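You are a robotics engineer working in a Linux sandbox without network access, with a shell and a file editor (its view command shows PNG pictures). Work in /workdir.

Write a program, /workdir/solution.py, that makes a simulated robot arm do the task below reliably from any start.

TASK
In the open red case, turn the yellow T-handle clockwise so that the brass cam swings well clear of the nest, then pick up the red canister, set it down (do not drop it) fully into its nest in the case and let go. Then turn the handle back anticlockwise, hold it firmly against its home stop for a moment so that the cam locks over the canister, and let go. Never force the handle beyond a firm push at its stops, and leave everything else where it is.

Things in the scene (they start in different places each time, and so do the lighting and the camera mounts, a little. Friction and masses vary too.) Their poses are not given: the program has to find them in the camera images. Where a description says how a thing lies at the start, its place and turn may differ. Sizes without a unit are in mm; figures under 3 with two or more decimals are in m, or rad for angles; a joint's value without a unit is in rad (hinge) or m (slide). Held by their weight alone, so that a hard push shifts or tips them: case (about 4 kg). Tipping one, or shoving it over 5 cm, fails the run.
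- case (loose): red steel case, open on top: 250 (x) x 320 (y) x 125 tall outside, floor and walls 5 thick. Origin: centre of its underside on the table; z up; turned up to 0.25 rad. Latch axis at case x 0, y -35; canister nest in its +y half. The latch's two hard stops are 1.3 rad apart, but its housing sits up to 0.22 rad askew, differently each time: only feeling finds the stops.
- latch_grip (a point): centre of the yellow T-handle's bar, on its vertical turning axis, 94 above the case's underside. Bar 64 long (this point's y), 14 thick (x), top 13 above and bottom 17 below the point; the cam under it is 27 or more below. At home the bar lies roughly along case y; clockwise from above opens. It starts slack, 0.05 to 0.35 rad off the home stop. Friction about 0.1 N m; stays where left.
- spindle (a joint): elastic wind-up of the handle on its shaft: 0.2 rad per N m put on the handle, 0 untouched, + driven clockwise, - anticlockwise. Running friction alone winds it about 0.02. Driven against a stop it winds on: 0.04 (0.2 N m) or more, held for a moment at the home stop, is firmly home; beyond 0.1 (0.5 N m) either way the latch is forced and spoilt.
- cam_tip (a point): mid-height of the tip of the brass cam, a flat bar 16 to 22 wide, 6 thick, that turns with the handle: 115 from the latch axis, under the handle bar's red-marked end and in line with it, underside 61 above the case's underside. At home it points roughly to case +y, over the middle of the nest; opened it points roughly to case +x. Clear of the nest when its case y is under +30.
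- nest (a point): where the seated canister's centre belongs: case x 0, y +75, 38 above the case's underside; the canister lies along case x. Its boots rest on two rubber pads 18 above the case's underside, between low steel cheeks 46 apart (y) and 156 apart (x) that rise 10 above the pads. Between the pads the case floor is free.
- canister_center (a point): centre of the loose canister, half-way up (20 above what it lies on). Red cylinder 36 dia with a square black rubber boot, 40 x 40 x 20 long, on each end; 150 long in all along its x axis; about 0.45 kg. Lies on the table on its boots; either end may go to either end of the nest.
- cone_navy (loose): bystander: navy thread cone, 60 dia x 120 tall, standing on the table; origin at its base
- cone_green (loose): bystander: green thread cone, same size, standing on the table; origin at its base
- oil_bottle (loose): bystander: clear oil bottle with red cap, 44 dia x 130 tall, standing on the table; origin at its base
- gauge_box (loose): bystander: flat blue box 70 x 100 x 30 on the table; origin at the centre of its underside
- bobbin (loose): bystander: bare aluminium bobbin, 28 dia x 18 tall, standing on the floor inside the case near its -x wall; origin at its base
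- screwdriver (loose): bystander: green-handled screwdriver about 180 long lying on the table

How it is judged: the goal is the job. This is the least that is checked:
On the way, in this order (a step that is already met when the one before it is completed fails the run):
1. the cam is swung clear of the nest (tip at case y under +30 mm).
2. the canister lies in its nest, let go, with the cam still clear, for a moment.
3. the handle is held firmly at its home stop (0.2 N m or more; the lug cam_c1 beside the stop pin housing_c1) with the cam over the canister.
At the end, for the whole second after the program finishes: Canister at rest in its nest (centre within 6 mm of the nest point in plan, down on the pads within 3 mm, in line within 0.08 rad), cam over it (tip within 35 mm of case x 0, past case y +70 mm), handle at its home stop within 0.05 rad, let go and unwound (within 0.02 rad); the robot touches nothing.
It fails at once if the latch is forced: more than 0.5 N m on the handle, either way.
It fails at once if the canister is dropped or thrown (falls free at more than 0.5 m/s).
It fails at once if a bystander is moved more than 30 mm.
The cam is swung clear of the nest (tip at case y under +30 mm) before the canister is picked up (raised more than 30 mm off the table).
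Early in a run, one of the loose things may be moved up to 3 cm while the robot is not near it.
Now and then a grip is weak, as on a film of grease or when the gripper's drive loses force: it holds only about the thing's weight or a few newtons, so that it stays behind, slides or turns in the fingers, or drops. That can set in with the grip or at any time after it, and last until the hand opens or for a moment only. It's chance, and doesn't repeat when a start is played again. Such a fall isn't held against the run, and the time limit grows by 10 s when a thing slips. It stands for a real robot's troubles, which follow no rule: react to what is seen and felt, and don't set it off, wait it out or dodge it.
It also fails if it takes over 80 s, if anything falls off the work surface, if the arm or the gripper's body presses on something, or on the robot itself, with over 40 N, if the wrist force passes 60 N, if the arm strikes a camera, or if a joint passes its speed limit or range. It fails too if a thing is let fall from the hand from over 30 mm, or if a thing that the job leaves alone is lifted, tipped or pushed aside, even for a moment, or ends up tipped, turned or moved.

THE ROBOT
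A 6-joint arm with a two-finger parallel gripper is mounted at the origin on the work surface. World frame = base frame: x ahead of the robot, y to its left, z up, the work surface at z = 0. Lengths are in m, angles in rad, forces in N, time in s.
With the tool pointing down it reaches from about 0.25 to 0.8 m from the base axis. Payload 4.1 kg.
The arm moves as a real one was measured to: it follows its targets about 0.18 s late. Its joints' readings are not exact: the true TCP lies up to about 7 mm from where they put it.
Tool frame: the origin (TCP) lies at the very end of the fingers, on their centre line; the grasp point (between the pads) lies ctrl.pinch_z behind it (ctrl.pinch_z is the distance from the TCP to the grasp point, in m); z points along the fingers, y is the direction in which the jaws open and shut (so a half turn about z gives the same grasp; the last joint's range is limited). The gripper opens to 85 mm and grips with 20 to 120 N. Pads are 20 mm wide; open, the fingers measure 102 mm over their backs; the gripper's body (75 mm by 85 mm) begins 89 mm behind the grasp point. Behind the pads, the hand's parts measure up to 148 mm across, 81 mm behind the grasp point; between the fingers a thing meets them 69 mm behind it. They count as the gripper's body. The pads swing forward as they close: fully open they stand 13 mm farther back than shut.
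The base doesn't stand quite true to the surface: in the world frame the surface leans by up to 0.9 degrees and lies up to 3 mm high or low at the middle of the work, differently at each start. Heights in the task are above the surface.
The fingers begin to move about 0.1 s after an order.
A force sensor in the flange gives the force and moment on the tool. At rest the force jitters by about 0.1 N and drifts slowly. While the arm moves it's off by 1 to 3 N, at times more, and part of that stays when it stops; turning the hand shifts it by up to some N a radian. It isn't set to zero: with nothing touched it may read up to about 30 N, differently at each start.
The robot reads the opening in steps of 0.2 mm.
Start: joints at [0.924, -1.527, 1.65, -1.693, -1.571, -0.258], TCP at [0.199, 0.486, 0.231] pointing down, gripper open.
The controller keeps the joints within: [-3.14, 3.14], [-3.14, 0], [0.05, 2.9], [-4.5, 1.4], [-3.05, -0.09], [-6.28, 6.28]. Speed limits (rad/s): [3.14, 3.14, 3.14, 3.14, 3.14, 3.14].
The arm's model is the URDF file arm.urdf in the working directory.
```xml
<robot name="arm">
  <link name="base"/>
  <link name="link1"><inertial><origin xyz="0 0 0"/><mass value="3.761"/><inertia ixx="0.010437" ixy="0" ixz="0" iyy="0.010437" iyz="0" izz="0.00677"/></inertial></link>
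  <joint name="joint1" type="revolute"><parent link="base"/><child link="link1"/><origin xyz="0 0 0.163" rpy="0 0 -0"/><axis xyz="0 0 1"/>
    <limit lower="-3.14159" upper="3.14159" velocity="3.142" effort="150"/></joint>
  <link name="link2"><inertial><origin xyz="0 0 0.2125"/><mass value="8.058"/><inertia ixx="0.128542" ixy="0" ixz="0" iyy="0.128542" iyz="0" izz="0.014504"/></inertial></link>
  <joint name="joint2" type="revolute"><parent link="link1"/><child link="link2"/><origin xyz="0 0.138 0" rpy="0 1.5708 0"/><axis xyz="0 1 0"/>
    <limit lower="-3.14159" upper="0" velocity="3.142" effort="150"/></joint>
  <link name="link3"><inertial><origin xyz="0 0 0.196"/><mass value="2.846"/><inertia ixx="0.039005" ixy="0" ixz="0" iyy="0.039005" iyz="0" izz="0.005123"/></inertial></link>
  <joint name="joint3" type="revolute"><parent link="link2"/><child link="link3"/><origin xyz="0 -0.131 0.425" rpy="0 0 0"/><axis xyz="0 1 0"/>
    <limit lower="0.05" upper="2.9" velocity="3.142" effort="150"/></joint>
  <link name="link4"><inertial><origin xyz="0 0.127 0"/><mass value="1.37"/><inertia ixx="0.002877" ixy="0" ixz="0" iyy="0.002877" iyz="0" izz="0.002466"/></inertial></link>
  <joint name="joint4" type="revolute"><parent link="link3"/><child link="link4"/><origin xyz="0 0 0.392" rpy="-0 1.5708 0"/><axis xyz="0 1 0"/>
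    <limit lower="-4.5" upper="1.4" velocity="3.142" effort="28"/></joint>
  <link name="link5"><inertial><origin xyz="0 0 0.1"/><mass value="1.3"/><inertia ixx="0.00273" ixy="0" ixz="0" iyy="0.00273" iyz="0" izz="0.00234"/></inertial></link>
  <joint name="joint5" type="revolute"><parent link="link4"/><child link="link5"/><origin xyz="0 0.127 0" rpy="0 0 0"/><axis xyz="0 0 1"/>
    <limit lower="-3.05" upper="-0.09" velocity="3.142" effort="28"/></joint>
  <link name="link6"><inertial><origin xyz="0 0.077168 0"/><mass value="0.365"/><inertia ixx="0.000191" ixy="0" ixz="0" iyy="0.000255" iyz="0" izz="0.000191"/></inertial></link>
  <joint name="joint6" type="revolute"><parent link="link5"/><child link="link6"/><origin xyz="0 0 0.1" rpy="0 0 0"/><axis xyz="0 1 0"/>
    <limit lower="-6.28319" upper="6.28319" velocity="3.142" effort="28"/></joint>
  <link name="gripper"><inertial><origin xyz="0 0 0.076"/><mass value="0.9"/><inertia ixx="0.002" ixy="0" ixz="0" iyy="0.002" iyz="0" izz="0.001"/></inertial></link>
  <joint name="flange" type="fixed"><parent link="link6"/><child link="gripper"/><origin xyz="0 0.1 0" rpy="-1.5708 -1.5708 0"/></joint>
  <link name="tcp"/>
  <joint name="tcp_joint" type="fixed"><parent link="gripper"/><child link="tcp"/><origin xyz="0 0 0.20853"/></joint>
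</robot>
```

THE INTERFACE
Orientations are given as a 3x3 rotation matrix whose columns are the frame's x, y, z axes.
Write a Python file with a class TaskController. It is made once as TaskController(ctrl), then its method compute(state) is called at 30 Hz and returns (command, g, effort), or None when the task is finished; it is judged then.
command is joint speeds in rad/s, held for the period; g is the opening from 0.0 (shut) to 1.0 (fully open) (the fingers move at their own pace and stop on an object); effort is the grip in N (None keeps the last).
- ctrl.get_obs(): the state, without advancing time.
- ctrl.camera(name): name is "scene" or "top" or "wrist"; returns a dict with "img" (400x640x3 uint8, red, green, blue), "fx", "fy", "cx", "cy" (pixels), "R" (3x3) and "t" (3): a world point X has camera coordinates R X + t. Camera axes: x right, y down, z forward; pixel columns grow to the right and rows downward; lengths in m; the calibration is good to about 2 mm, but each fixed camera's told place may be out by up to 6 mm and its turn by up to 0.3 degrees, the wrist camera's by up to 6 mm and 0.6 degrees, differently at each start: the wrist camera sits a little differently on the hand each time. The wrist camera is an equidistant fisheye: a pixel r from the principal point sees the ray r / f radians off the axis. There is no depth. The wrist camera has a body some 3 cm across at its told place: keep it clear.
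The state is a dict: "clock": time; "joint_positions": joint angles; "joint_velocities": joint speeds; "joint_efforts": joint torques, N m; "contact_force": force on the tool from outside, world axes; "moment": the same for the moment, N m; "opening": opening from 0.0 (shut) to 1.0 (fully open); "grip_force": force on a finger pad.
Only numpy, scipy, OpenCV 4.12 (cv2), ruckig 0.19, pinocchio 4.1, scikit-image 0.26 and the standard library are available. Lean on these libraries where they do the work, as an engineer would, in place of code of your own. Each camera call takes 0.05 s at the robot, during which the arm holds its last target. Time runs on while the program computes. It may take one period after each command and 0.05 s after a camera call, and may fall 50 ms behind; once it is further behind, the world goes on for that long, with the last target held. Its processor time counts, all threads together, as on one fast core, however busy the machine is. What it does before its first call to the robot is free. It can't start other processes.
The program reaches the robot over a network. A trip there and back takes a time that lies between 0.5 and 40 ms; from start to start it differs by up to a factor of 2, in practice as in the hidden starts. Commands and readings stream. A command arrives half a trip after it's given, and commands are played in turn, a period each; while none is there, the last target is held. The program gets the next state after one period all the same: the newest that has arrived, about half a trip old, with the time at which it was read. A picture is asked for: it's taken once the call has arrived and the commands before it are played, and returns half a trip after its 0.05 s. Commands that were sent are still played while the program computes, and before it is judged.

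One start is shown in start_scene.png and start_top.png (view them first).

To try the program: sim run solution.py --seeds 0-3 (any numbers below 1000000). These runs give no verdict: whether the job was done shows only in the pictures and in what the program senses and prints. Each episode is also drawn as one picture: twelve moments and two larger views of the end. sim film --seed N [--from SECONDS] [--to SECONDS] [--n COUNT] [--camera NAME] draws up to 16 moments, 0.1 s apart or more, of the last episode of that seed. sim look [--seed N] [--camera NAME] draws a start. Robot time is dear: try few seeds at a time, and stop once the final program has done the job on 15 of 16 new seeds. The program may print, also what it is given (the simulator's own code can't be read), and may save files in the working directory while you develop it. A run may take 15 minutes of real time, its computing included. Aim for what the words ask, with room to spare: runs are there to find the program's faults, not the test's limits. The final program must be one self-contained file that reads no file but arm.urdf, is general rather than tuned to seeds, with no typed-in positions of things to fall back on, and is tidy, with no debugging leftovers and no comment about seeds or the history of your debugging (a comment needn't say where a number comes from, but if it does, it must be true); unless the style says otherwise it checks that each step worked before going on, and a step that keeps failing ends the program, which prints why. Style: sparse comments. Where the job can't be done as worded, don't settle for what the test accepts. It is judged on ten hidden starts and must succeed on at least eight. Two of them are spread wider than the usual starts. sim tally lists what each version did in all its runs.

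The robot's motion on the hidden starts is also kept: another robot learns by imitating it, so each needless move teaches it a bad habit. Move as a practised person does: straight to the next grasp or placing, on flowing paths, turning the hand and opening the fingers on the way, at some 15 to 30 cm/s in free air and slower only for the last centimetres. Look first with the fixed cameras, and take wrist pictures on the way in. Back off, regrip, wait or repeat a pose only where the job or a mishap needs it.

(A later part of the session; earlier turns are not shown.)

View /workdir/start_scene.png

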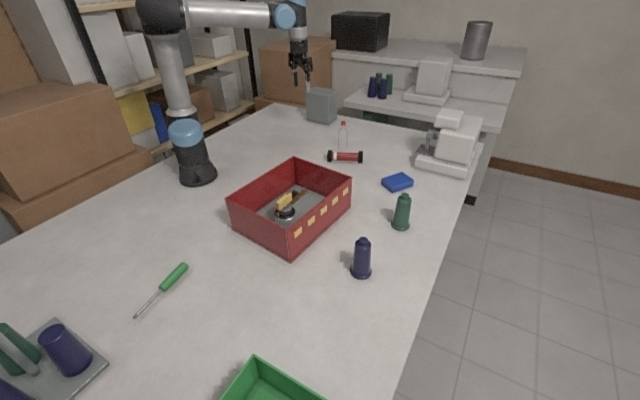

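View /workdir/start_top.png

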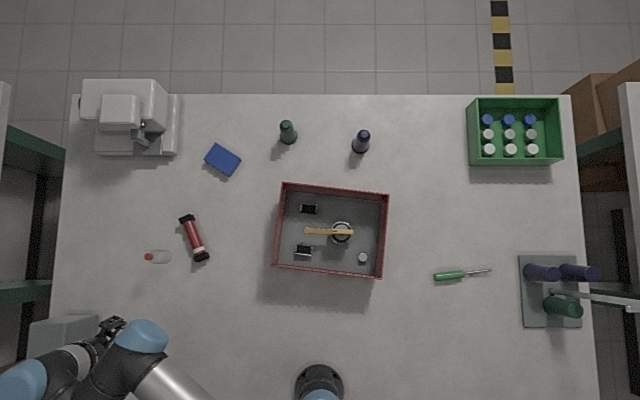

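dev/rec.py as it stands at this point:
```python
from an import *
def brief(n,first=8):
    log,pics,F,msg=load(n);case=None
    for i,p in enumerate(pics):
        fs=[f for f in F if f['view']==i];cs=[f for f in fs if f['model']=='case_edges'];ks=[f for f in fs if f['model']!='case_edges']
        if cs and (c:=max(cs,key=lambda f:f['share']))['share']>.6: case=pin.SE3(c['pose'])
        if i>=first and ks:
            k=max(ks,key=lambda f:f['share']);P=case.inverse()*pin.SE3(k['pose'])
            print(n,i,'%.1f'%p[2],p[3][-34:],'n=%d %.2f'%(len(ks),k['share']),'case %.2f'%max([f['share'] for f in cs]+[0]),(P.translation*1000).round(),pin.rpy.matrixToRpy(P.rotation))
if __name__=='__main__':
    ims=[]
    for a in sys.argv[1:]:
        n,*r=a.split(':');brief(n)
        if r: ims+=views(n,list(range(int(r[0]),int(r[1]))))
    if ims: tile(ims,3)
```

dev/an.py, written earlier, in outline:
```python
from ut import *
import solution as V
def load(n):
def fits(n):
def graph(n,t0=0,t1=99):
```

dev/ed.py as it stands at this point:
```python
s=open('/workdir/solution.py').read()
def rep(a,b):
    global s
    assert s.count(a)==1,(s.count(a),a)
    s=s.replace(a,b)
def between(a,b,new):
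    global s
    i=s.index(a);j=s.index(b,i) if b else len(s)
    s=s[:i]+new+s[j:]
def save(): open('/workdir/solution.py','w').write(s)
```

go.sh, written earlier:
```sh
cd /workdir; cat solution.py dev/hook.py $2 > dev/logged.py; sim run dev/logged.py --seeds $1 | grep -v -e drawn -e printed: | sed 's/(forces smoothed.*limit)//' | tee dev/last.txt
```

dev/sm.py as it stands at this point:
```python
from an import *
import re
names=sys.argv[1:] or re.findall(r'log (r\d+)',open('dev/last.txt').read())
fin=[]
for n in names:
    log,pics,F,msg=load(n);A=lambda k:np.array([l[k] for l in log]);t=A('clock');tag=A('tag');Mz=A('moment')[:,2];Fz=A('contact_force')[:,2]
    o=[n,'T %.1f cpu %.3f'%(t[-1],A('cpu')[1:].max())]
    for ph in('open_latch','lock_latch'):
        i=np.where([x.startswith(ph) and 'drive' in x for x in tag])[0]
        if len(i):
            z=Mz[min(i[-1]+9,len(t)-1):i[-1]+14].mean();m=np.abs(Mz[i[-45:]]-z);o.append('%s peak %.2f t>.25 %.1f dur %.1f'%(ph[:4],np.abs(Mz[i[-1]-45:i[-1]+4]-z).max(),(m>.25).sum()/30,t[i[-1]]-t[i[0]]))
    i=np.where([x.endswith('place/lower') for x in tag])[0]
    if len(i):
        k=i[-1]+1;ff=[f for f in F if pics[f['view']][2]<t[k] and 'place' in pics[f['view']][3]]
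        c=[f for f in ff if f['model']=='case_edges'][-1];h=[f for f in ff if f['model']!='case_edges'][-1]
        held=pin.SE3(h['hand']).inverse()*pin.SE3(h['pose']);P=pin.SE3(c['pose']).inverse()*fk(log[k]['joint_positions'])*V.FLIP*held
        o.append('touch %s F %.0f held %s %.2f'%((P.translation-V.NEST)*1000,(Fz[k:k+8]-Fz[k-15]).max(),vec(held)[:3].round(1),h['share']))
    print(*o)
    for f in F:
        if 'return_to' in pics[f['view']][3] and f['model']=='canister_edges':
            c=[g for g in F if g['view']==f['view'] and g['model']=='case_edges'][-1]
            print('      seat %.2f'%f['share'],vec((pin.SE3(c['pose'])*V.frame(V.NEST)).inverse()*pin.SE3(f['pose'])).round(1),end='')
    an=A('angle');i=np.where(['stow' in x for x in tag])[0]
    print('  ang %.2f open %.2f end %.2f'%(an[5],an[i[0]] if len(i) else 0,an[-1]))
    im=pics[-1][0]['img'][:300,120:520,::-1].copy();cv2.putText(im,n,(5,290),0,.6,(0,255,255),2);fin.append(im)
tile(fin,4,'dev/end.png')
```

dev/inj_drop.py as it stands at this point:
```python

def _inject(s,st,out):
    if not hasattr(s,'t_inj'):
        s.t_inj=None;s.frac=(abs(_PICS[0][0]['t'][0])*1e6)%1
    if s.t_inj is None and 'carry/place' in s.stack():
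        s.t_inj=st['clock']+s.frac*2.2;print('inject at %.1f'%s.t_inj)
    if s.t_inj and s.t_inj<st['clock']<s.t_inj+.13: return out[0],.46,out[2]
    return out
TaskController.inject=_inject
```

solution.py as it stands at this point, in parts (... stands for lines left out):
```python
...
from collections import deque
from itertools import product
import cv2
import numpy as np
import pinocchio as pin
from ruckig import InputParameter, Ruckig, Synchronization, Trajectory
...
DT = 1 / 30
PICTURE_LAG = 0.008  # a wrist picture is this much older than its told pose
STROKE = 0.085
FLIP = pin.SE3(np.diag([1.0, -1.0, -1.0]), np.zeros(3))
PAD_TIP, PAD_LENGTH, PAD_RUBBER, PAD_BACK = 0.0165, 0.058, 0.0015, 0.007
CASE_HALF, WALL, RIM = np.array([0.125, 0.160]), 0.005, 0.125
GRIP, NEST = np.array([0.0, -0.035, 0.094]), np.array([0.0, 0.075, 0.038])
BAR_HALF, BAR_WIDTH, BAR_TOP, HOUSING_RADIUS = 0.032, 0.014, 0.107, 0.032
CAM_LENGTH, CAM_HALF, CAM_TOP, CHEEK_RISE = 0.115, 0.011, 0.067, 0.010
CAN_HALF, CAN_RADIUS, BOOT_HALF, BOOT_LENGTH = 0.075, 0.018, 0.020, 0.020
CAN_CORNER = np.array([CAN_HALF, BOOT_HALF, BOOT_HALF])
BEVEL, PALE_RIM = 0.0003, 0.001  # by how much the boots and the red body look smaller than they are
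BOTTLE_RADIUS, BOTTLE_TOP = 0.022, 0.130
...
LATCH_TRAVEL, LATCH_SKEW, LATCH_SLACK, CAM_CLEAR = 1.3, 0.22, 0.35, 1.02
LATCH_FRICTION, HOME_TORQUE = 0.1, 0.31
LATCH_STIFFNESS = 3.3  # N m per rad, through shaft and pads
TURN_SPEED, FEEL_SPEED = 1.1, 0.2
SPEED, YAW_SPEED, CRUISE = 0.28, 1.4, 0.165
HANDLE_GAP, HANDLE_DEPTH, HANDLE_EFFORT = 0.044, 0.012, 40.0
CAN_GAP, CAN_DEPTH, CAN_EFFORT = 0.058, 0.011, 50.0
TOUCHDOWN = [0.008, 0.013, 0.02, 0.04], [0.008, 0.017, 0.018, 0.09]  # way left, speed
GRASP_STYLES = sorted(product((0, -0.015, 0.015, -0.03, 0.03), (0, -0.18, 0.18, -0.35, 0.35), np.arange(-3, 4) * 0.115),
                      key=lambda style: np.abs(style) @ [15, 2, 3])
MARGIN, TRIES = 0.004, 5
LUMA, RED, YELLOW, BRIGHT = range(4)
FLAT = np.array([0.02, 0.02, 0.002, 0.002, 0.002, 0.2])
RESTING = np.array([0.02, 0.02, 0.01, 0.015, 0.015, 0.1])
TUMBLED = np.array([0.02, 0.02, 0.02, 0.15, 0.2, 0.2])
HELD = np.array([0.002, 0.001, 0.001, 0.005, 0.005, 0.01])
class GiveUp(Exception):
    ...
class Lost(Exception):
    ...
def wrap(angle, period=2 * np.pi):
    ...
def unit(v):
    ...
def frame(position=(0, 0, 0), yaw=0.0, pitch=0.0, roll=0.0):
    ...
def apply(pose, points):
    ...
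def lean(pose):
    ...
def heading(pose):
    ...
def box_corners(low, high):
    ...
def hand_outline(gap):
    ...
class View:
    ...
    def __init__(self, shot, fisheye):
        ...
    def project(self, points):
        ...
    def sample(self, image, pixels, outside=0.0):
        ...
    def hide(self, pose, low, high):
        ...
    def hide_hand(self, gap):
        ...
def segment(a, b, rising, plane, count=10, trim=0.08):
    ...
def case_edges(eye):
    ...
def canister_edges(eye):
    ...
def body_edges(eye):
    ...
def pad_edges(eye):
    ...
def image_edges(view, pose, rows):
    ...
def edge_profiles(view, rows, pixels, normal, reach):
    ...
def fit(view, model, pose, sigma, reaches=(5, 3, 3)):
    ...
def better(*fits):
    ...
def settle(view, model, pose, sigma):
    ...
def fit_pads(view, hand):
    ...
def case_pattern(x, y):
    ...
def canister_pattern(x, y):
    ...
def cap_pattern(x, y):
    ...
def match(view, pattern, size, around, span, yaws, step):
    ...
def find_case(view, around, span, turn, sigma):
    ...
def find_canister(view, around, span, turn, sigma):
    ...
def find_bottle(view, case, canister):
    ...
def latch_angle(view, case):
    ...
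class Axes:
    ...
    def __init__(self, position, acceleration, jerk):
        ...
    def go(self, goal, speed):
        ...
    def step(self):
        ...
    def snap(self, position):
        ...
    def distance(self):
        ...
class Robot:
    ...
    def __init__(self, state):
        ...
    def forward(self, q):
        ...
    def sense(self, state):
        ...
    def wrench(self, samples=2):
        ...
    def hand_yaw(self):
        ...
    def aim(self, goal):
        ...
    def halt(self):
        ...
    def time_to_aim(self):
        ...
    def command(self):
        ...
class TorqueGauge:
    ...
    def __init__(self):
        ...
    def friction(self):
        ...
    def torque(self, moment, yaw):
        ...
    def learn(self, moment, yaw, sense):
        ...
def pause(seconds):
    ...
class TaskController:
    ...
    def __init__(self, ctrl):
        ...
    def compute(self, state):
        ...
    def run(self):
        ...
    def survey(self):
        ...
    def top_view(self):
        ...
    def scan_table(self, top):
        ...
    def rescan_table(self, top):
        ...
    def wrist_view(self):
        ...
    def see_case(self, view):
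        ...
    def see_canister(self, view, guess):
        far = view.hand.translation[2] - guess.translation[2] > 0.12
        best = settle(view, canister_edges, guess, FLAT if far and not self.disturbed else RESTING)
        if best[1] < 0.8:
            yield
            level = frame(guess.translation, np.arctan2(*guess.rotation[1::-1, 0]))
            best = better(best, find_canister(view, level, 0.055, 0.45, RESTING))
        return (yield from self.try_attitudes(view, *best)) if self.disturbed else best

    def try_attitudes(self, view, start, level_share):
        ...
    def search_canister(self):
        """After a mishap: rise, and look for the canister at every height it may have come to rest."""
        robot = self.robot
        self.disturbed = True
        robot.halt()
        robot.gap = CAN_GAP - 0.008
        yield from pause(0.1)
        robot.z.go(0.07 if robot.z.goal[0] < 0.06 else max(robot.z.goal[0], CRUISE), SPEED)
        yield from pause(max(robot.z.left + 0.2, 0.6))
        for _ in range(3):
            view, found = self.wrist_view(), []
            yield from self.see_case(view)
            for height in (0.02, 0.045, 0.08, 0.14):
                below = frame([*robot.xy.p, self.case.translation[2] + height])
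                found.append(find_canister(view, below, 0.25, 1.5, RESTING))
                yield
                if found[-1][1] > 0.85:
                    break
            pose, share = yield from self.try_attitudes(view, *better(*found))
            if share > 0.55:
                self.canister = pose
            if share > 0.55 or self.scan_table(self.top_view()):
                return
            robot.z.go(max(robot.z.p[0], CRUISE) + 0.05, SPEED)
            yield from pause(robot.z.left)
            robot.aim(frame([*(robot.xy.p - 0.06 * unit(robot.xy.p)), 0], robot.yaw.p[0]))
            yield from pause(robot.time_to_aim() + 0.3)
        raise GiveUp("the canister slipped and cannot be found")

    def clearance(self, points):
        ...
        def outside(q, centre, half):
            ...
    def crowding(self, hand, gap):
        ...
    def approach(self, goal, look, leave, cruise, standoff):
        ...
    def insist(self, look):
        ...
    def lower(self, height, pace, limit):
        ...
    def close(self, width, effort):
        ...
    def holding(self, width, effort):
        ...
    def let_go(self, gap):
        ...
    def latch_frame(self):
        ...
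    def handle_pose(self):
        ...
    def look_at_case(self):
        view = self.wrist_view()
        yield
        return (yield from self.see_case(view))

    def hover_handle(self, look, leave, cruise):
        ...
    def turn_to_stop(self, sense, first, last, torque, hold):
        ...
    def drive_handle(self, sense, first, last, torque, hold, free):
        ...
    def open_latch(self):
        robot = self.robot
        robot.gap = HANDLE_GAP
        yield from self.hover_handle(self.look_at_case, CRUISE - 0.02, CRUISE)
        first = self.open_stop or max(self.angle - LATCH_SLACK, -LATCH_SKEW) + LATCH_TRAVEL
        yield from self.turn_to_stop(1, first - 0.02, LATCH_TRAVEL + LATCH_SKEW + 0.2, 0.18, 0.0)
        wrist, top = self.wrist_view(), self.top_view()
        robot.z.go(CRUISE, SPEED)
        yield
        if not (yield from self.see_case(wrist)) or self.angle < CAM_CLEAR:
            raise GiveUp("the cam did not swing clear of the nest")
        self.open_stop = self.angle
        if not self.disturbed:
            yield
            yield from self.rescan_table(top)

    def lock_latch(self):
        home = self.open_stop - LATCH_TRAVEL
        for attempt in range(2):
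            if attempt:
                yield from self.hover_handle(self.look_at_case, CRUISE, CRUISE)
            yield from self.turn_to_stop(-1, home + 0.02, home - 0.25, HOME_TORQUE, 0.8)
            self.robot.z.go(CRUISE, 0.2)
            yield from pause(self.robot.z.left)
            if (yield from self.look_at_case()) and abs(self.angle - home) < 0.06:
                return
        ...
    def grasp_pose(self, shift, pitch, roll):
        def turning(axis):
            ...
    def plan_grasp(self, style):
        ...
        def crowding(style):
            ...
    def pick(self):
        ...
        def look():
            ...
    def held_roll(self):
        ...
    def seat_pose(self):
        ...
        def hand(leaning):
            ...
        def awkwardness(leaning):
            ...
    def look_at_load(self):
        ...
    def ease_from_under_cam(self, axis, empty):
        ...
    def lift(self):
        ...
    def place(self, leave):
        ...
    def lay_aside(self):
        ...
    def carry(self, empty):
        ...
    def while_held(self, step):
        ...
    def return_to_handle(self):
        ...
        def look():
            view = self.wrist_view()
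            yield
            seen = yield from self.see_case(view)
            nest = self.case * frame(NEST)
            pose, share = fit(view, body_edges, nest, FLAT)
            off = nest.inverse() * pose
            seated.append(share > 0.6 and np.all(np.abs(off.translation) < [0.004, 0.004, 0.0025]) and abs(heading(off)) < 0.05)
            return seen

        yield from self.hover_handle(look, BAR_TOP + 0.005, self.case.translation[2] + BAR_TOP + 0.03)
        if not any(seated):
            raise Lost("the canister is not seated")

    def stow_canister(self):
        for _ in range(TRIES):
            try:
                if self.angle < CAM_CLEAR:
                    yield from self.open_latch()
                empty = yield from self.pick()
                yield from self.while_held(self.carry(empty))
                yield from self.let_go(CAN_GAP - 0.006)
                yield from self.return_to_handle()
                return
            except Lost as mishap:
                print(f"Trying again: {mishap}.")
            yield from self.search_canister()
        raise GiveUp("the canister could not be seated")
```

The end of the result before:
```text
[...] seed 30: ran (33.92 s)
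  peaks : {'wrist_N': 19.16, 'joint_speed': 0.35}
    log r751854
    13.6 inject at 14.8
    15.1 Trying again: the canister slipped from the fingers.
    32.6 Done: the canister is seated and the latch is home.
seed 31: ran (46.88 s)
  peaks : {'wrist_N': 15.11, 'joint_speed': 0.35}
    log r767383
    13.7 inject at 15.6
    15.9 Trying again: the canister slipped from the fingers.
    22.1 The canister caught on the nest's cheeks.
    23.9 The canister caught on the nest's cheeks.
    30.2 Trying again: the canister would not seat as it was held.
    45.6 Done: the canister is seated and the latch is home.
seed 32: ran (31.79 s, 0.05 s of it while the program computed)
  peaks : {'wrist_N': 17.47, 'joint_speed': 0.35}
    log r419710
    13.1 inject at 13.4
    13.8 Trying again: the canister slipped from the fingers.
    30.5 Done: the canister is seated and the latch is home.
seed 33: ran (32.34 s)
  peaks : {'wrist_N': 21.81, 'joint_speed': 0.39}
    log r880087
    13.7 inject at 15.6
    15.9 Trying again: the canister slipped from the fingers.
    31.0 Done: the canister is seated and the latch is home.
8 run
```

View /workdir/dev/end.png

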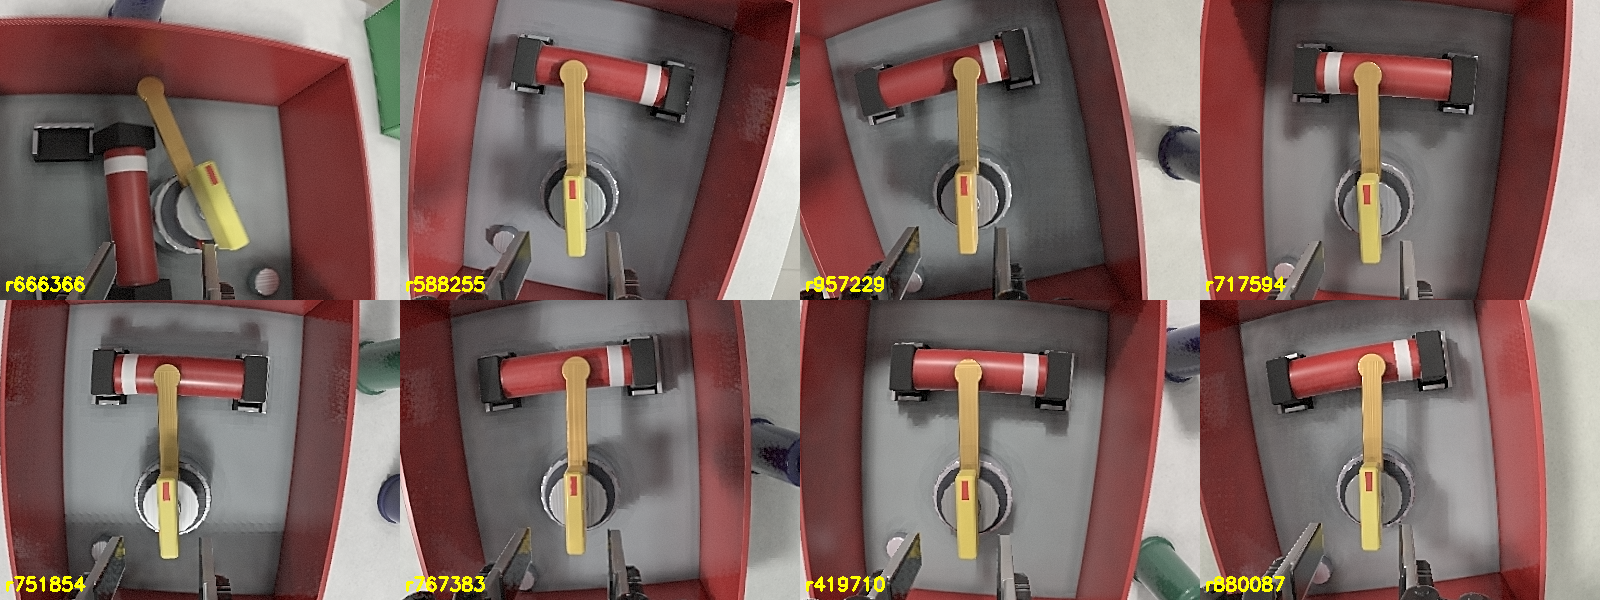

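```bash
cd /workdir; python dev/rec.py r666366 r717594 r880087 | cut -c1-150; python - <<'E'
import sys;sys.path.insert(0,'dev')
from an import *
log,pics,F,msg=load('r666366')
class C:
    def get_obs(s):return log[-1]
c=V.TaskController(C());c.angle=log[-1]['angle']
c.case=pin.SE3([f for f in F if f['model']=='case_edges' and f['share']>.9][-1]['pose'])
c.canister=pin.SE3(max([f for f in F if f['view']==len(pics)-1],key=lambda f:f['share'])['pose'])
from itertools import product
R=sorted((round(c.crowding(c.grasp_pose(*s),.05)*1000,1),s) for s in product((0,-.015,.015,-.03,.03,-.04,.04),(0,-.18,.18,-.35,.35),np.arange(-3,4)*.115))
print(R[:8])
E
```

```text
r666366 8 15.1 er/while_held/carry/place/approach n=1 0.90 case 0.98 [  8. 173. 187.] [ 0.01 -0.01  0.1 ]
r666366 9 16.3 tow_canister/search_canister/pause n=24 0.72 case 1.00 [-1. 19. 35.] [ 0.   -0.03  0.06]
r666366 10 17.4 stow_canister/pick/approach n=19 0.91 case 0.00 [-0. 20. 33.] [ 0.42 -0.03  0.07]
r666366 11 18.3 stow_canister/pick/approach n=1 0.96 case 0.00 [ 0. 20. 32.] [ 0.42 -0.04  0.06]
r717594 8 14.8 er/while_held/carry/place/approach n=1 1.00 case 1.00 [-12. 172. 179.] [-0.   -0.01 -0.3 ]
r717594 9 15.7 er/while_held/carry/place/approach n=1 0.79 case 0.99 [ -2.  71. 114.] [-0.01  0.    0.  ]
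r717594 10 17.1 tow_canister/search_canister/pause n=24 0.81 case 1.00 [ 2. 77. 45.] [ 0.02 -0.07  0.  ]
r717594 11 17.3 stow_canister/search_canister n=19 0.69 case 0.00 [ 2. 76. 48.] [ 0.19 -0.08 -0.  ]
r717594 12 18.4 stow_canister/pick/approach n=12 0.79 case 0.00 [-1. 77. 37.] [ 0.02 -0.    0.01]
r717594 13 21.6 ow_canister/while_held/carry/pause n=1 0.86 case 1.00 [ -4.  76. 174.] [0.02 0.01 0.01]
r717594 14 21.8 ster/while_held/carry/look_at_load n=1 0.95 case 1.00 [ -4.  76. 175.] [0.02 0.02 0.01]
r717594 15 22.6 er/while_held/carry/place/approach n=1 0.73 case 1.00 [ -1.  73. 113.] [ 0.01  0.   -0.  ]
r717594 16 25.3 rn_to_handle/hover_handle/approach n=1 0.92 case 1.00 [ 1. 75. 39.] [-0.   -0.    0.02]
r717594 17 25.7 rn_to_handle/hover_handle/approach n=1 0.96 case 1.00 [ 1. 75. 39.] [ 0. -0. -0.]
r880087 8 15.5 er/while_held/carry/place/approach n=1 0.65 case 0.98 [ 12. 180. 183.] [ 0.02  0.   -0.15]
r880087 9 16.6 tow_canister/search_canister/pause n=1 0.91 case 0.96 [-25.  34.  27.] [-0.01 -0.02  0.61]
r880087 10 17.1 stow_canister/pick/approach n=1 0.91 case 0.00 [-25.  35.  28.] [ 0.   -0.02  0.61]
r880087 11 18.1 stow_canister/pick/approach n=6 0.86 case 0.00 [-25.  34.  30.] [ 0.   -0.01  0.61]
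r880087 12 20.7 ow_canister/while_held/carry/pause n=1 0.83 case 0.96 [-29.  34. 177.] [-0.   -0.01  0.61]
r880087 13 21.2 er/while_held/carry/place/approach n=1 1.00 case 0.98 [-23.  42. 178.] [ 0.01 -0.    0.53]
r880087 14 22.1 er/while_held/carry/place/approach n=1 0.83 case 1.00 [ -2.  74. 115.] [0.02 0.   0.  ]
r880087 15 24.6 rn_to_handle/hover_handle/approach n=1 0.92 case 0.98 [-1. 76. 39.] [-0.  0.  0.]
r880087 16 25.1 rn_to_handle/hover_handle/approach n=1 0.92 case 0.98 [-1. 77. 39.] [-0.   -0.    0.01]
[(np.float64(4.3), (-0.04, -0.35, np.float64(0.34500000000000003))), (np.float64(4.3), (-0.04, 0.35, np.float64(-0.34500000000000003))), (np.float64(4.9), (-0.04, -0.35, np.float64(0.23))), (np.float64(5.2), (-0.04, 0.18, np.float64(-0.23))), (np.float64(5.3), (-0.04, -0.35, np.float64(-0.115))), (np.float64(5.9), (-0.04, -0.35, np.float64(0.115))), (np.float64(6.1), (-0.04, -0.35, np.float64(-0.34500000000000003))), (np.float64(6.3), (-0.04, -0.18, np.float64(-0.115)))]
```

```bash
cd /workdir/dev; cat > edit9.py <<'E'
from ed import *
rep('''        return (yield from self.try_attitudes(view, *best)) if self.disturbed else best
''','''        if not self.disturbed:
            return best
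        pose, share = yield from self.try_attitudes(view, *best)
        off = self.case.actInv(pose.translation) - NEST
        if np.linalg.norm(off[:2]) < 0.012:  # the nest's cheeks make the boots look larger, hence nearer
            pose = frame([0, 0, min(0.003 - off[2], 0)]) * pose
        return pose, share

    def is_seated(self, view):
        nest = self.case * frame(NEST)
        pose, share = fit(view, body_edges, nest, FLAT)
        off = nest.inverse() * pose
        return share > 0.6 and np.all(np.abs(off.translation) < [0.004, 0.004, 0.0025]) and abs(heading(off)) < 0.05
''')
rep('''        """After a mishap: rise, and look for the canister at every height it may have come to rest."""''','''        """After a mishap, look for the canister at every height where it may rest; True if it fell into its nest."""''')
rep('''            yield from self.see_case(view)
            for height''','''            if (yield from self.see_case(view)) and self.is_seated(view):
                return True
            for height''')
rep('''self.scan_table(self.top_view()):
                return
''','''self.scan_table(self.top_view()):
                return False
''')
between("            nest = self.case * frame(NEST)\n            pose, share = fit(view, body","            return seen","            seated.append(self.is_seated(view))\n")
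between("    def stow_canister(",None,'''    def stow_canister(self):
        in_nest = False
        for _ in range(TRIES):
            try:
                if not in_nest:
                    if self.angle < CAM_CLEAR:
                        yield from self.open_latch()
                    empty = yield from self.pick()
                    yield from self.while_held(self.carry(empty))
                    yield from self.let_go(CAN_GAP - 0.006)
                yield from self.return_to_handle()
                return
            except Lost as mishap:
                print(f"Trying again: {mishap}.")
            in_nest = (yield from self.search_canister()) and not in_nest
        raise GiveUp("the canister could not be seated")
''')
rep('''and self.is_seated(view):
                return True''','''and self.is_seated(view):
                self.canister = self.case * frame(NEST)
                return True''')
save()
E
python edit9.py; cat > inj_handle.py <<'E'

def _inject(s,st,out):
    if not hasattr(s,'plan'):
        f=(abs(_PICS[0][0]['t'][0])*1e6)%1;s.plan={'open_latch':[None,.1+f*2],'lock_latch':[None,.1+((f*7)%1)*2.8]}
    k=s.stack();p=s.plan.get(k.split('/')[0])
    if p and p[0] is None and 'drive' in k: p[0]=st['clock']+p[1];print('inject at %.1f'%p[0])
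    if p and p[0] and p[0]<st['clock']<p[0]+.25 and out[1]==0: return out[0],.19,out[2]
    return out
TaskController.inject=_inject
E
cd ..; bash dev/go.sh 34-37 dev/inj_handle.py;  python dev/sm.py; python - <<'E'
import sys,re;sys.path.insert(0,'dev')
from an import *
G=[]
for n in re.findall(r'log (r\d+)',open('dev/last.txt').read()):
    im=graph(n);G+=[im[320:480],im[800:]]
cv2.imwrite('dev/g.png',np.vstack(G))
E
```

View /workdir/dev/g.png

```text
seed 34: ran (30.64 s)
  peaks : {'wrist_N': 21.38, 'joint_speed': 0.4}
    log r226941
    4.4 inject at 5.3
    5.7 The grip on the handle gave way; taking hold again.
    21.9 inject at 24.5
    24.9 The grip on the handle gave way; taking hold again.
    29.3 Done: the canister is seated and the latch is home.
seed 35: ran (28.74 s, 0.11 s of it while the program computed)
  peaks : {'wrist_N': 25.49, 'joint_speed': 0.38}
    log r205082
    4.5 inject at 6.3
    6.7 The grip on the handle gave way; taking hold again.
    20.3 inject at 22.5
    22.9 The grip on the handle gave way; taking hold again.
    27.4 Done: the canister is seated and the latch is home.
seed 36: ran (30.04 s, 0.07 s of it while the program computed)
  peaks : {'wrist_N': 17.67, 'joint_speed': 0.4}
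    log r253445
    5.0 inject at 6.0
    6.4 The grip on the handle gave way; taking hold again.
    22.0 inject at 22.6
    23.0 The grip on the handle gave way; taking hold again.
    28.7 Done: the canister is seated and the latch is home.
seed 37: ran (29.58 s)
  peaks : {'wrist_N': 24.45, 'joint_speed': 0.37}
    log r451712
    4.3 inject at 4.7
    5.1 The grip on the handle gave way; taking hold again.
    20.7 inject at 23.4
    23.8 The grip on the handle gave way; taking hold again.
    28.3 Done: the canister is seated and the latch is home.
4 run
r226941 T 29.3 cpu 0.033 open peak 0.29 t>.25 0.2 dur 4.1 lock peak 0.34 t>.25 1.1 dur 6.3 touch [ 0.   -0.08 -5.79] F 26 held [-1.   1.7  3.6] 0.76
  ang 0.02 open 1.10 end -0.21
r205082 T 27.4 cpu 0.037 open peak 0.27 t>.25 0.1 dur 4.3 lock peak 0.32 t>.25 1.1 dur 6.0 touch [-0.21 -0.22  1.44] F 29 held [-14.3   0.    9.2] 0.69
  ang 0.06 open 1.13 end -0.19
r253445 T 28.7 cpu 0.099 open peak 0.29 t>.25 0.1 dur 4.3 lock peak 0.33 t>.25 1.1 dur 5.6 touch [-0.47 -7.79 -1.33] F 24 held [-0.6 -7.9  8.8] 0.20
  ang 0.00 open 1.13 end -0.18
r451712 T 28.3 cpu 0.099 open peak 0.29 t>.25 0.2 dur 4.6 lock peak 0.33 t>.25 1.1 dur 6.4 touch [-0.53 -7.25 -1.23] F 31 held [-0.2 -7.3  8.3] 0.20
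  ang -0.02 open 1.14 end -0.17
```

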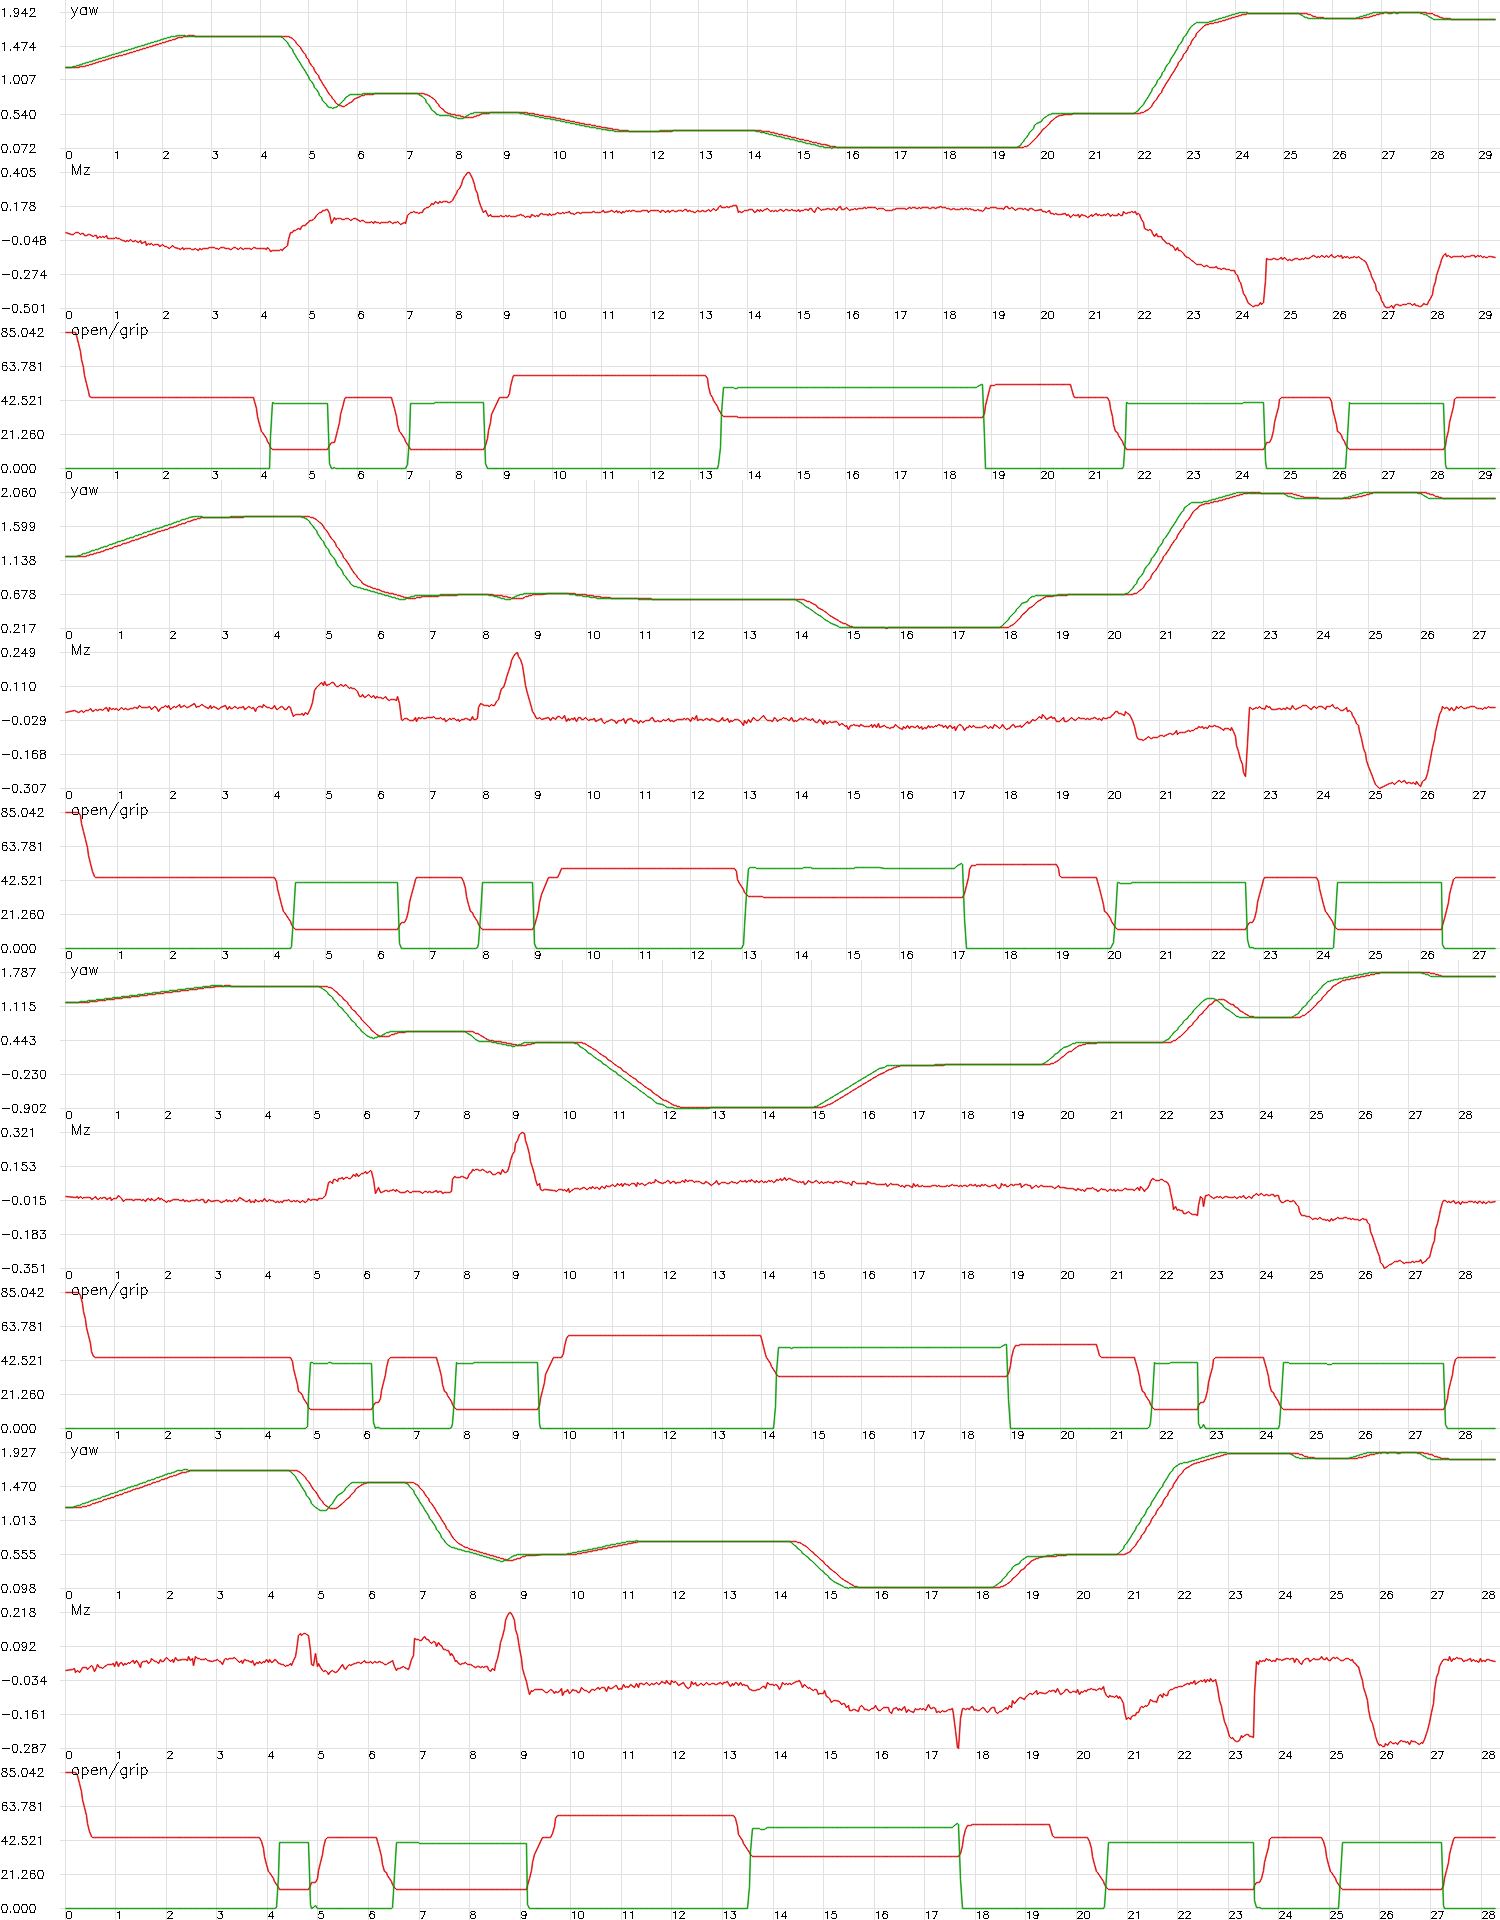

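```bash
cd /workdir; cat > dev/t12.py <<'E'
from an import *
import glob
def mk(pics,f,log):
    sh,fe,t,tag=pics[f['view']];v=V.View(sh,fe);v.pose=pin.SE3(f['cam']);v.hand=pin.SE3(f['hand'])
    v.hide_hand(min(log,key=lambda l:abs(l['clock']-t))['opening']*.085);return v
FRO=np.full(6,1e-5)
for fn in sorted(glob.glob('dev/r*.pkl')):
    n=fn[4:-4];log,pics,F,msg=load(n)
    ids=[i for i,p in enumerate(pics) if p[3].endswith('place/approach')][:2]
    if len(ids)<2 or ids[1]!=ids[0]+1: continue
    fs=[[f for f in F if f['view']==i and f['model']=='canister_edges'] for i in ids]
    if not all(fs): continue
    v1,v2=[mk(pics,f[0],log) for f in fs];p1,s1=V.fit(v1,V.canister_edges,pin.SE3(fs[0][0]['pose']),V.HELD);h=v1.hand.inverse()*p1
    p2,s2=V.fit(v2,V.canister_edges,v2.hand*h,V.HELD);pb,sb=V.fit(v2,V.body_edges,v2.hand*h,V.HELD)
    D=[V.frame(),V.frame([.003,0,0]),V.frame([0,0,-.006]),V.frame(pitch=.08),V.frame(roll=.2)]
    print(n,'1: %.2f'%s1,vec(h)[:3].round(1),'2: %.2f'%s2,vec(h.inverse()*v2.hand.inverse()*p2).round(1)[[0,1,2,5]],'body %.2f'%sb,vec(h.inverse()*v2.hand.inverse()*pb).round(1)[[0,1,2,5]],'frozen',np.array([V.fit(v2,V.canister_edges,v2.hand*h*d,FRO,(3,))[1] for d in D]),np.array([V.fit(v2,V.body_edges,v2.hand*h*d,FRO,(3,))[1] for d in D]))
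E
python dev/t12.py
```

```text
r018231 1: 0.82 [ 0.6  0.3 11.9] 2: 0.55 [ 0.1 -0.1  0.8 -9.1] body 0.50 [-0.1  0.7  0.4  0. ] frozen [0.71 0.36 0.25 0.11 0.43] [0.73 0.   0.3  0.   0.73]
r018570 1: 0.80 [0.1 0.7 9.6] 2: 0.65 [ 0.1  0.2  0.7 -8. ] body 0.50 [-0.   0.8  0.3  1.1] frozen [0.65 0.   0.18 0.3  0.5 ] [0.6  0.   0.17 0.   0.6 ]
r056087 1: 0.95 [ 0.7  0.6 11.6] 2: 0.83 [ 0.1 -0.1  0.2 -4.8] body 0.78 [0.  0.5 0.4 0.3] frozen [0.86 0.17 0.4  0.17 0.68] [1.  0.  0.4 0.  1. ]
r092178 1: 0.76 [-0.1  0.3  9.9] 2: 0.75 [-0.1  0.8 -0.1 -8.1] body 0.50 [ 0.1  1.1  0.2 -1.1] frozen [0.52 0.14 0.18 0.14 0.19] [0.27 0.   0.17 0.   0.27]
r105622 1: 0.85 [ 0.4  0.5 11.1] 2: 0.64 [-0.1 -0.1  0.  -7.3] body 0.60 [-0.1  0.6  0.4  1. ] frozen [0.64 0.25 0.11 0.14 0.6 ] [1. 0. 0. 0. 1.]
r168626 1: 0.80 [ 0.1  0.6 11.6] 2: 0.85 [-0.   0.1 -0.  -5.7] body 0.60 [0.2 0.5 0.4 0.6] frozen [0.83 0.21 0.48 0.17 0.5 ] [1.  0.  0.4 0.  1. ]
r205082 1: 1.00 [-14.5  -0.6   8.7] 2: 0.69 [ 0.   0.6  0.2 -8.1] body 1.00 [-0.1  0.9  0.4 -2.6] frozen [0.69 0.28 0.1  0.24 0.35] [0.57 0.   0.   0.   0.57]
r214054 1: 0.76 [ 0.2 -1.8  9. ] 2: 0.81 [ -0.3   0.9  -0.3 -10.6] body 0.55 [ 0.2  1.2  0.4 -4.3] frozen [0.57 0.21 0.36 0.24 0.24] [0.27 0.   0.33 0.   0.27]
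r215601 1: 0.86 [ 0.1 -0.1  8.5] 2: 0.76 [ -0.1   1.1  -0.1 -12.3] body 0.50 [ 0.2  1.4  0.3 -3.6] frozen [0.57 0.29 0.32 0.33 0.19] [0.18 0.   0.17 0.   0.18]
r226941 1: 0.67 [0.8 0.2 8.6] 2: 0.66 [ 0.2  0.3  0.2 -4.3] body 0.55 [ 0.1  0.4  0.3 -1.1] frozen [0.66 0.1  0.1  0.14 0.62] [0.82 0.   0.18 0.   0.82]
r253445 1: 0.70 [-0.4 -0.1  9.8] 2: 0.65 [-0.1  0.  -0.  -5.2] body 0.80 [ 0.1  0.4  0.4 -0.7] frozen [0.7  0.45 0.29 0.17 0.6 ] [0.8  0.   0.27 0.   0.8 ]
r299943 1: 0.48 [-0.4  1.7 12.3] 2: 0.26 [ 0.1  0.6  0.1 -8.1] body 0.00 [-0.   0.9  0.2  0.4] frozen [0.23 0.16 0.16 0.11 0.21] [0. 0. 0. 0. 0.]
r312063 1: 0.90 [ 0.3  0.7 10.7] 2: 0.70 [-0.1 -0.1  0.  -4.7] body 0.50 [0.1 0.6 0.3 1.8] frozen [0.7  0.25 0.14 0.25 0.4 ] [0.7  0.   0.18 0.   0.7 ]
r319021 1: 0.95 [ 0.9  0.6 11.4] 2: 0.83 [-0.2  0.2 -0.1 -5.6] body 1.00 [-0.   0.4  0.5 -1. ] frozen [0.72 0.   0.03 0.24 0.65] [1.   0.   0.11 0.   1.  ]
r419710 1: 0.85 [ 0.6  0.6 11.7] 2: 0.76 [-0.1 -0.  -0.  -6.5] body 0.50 [0.1 0.5 0.3 1.3] frozen [0.65 0.14 0.38 0.31 0.55] [0.7  0.   0.27 0.   0.7 ]
r451712 1: 0.81 [0.1 0.2 9.7] 2: 0.60 [-0.1 -0.   0.1 -6.1] body 0.80 [ 0.1  0.3  0.4 -2.1] frozen [0.67 0.18 0.2  0.41 0.48] [0.82 0.   0.3  0.   0.82]
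r513131 1: 0.96 [ 0.7  0.1 12.1] 2: 0.64 [-0.2  0.6 -0.  -7.2] body 0.60 [ 0.1  1.   0.4 -1.1] frozen [0.64 0.07 0.17 0.24 0.5 ] [0.5  0.   0.22 0.   0.5 ]
r514875 1: 1.00 [-0.1 -2.   9.7] 2: 0.86 [ 0.2 -0.5 -0.2 -3.2] body 1.00 [-0.1 -0.4  0.5 -1.2] frozen [0.76 0.43 0.18 0.16 0.57] [1.   0.12 0.33 0.12 1.  ]
r524804 1: 1.00 [0.3 1.2 7.5] 2: 0.65 [ 0.2 -0.4  1.  -9.7] body 0.60 [-0.1  0.9  0.2 -0.9] frozen [0.7  0.14 0.19 0.3  0.45] [0.6 0.  0.  0.  0.6]
r549460 1: 0.90 [-0.  -1.7 10.7] 2: 0.86 [-0.2  0.3  0.2 -9.9] body 0.82 [ 0.1  0.7  0.4 -0.5] frozen [0.71 0.28 0.29 0.07 0.43] [0.73 0.   0.27 0.   0.73]
r593345 1: 0.81 [-0.2 -1.7  9.8] 2: 0.86 [-0.1  0.1  0.4 -6.4] body 0.55 [0.1 0.6 0.3 2.4] frozen [0.67 0.07 0.19 0.07 0.43] [0.73 0.   0.27 0.   0.73]
r655667 1: 0.80 [ 1.3  1.3 10.4] 2: 0.80 [-0.3  0.8 -0.3 -8.7] body 0.60 [ 0.   0.9  0.2 -3. ] frozen [0.75 0.18 0.24 0.18 0.45] [0.5 0.  0.  0.  0.5]
r717594 1: 0.96 [ 0.3  0.3 12.3] 2: 0.79 [-0.3 -0.  -0.3 -3.1] body 1.00 [0.  0.3 0.5 0.2] frozen [0.79 0.07 0.   0.14 0.62] [1. 0. 0. 0. 1.]
r751854 1: 0.76 [-0.3 -0.6 10.5] 2: 0.76 [  0.1   0.6   0.8 -13.2] body 0.64 [ 0.   1.   0.5 -3.8] frozen [0.48 0.14 0.19 0.33 0.33] [0.45 0.   0.   0.   0.45]
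r758106 1: 0.86 [-0.1  0.1 10.1] 2: 0.70 [-0.1  0.5 -0.  -7.6] body 0.50 [0.2 0.8 0.4 0. ] frozen [0.57 0.04 0.18 0.38 0.43] [0.55 0.   0.25 0.   0.55]
r768986 1: 0.85 [ 0.8  0.3 10.6] 2: 0.80 [-0.2  0.2 -0.2 -2.9] body 0.70 [ 0.   0.5  0.4 -1.1] frozen [0.9  0.18 0.24 0.07 0.6 ] [0.8  0.   0.27 0.   0.8 ]
r837921 1: 1.00 [-0.8  2.6  8.1] 2: 0.77 [ -0.1   1.1  -0.3 -10.4] body 1.00 [ 0.1  0.6  0.6 -6.7] frozen [0.71 0.36 0.45 0.18 0.43] [0.45 0.   0.42 0.   0.45]
r838521 1: 1.00 [-0.1  0.4 10.5] 2: 0.80 [-0.   0.1  0.3 -5.6] body 0.60 [ 0.1  0.4  0.4 -0.1] frozen [0.8  0.03 0.45 0.41 0.6 ] [1.   0.   0.36 0.   1.  ]
r914015 1: 1.00 [-0.4  0.5 10.3] 2: 0.81 [-0.1  0.6 -0.3 -4.9] body 0.64 [ 0.1  0.6  0.4 -0.7] frozen [0.9  0.36 0.36 0.29 0.52] [0.82 0.   0.36 0.   0.82]
r957229 1: 0.90 [-0.3 -0.3  7.3] 2: 0.75 [-0.1  0.9 -0.3 -8.8] body 0.50 [ 0.   1.1  0.1 -4.8] frozen [0.8  0.36 0.5  0.07 0.55] [0.6 0.  0.5 0.  0.6]
r963571 1: 0.90 [ 0.2  0.5 11.2] 2: 0.63 [-0.4  0.6 -0.5  2.2] body 0.78 [ 0.2  0.3  0.5 -1.1] frozen [0.75 0.46 0.29 0.14 0.8 ] [1.   0.   0.36 0.   1.  ]
r982371 1: 0.76 [ 0.6 -0.6 10.1] 2: 0.75 [-0.3  1.1 -0.5 -9.4] body 0.60 [ 0.2  1.4  0.5 -4.4] frozen [0.67 0.24 0.41 0.14 0.33] [0.36 0.   0.33 0.   0.36]
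r984381 1: 0.75 [0.2 0.6 8.5] 2: 0.75 [  0.1   0.9  -0.  -11.6] body 0.55 [ 0.1  1.1  0.3 -1.8] frozen [0.59 0.14 0.29 0.29 0.27] [0.25 0.   0.17 0.   0.25]
```

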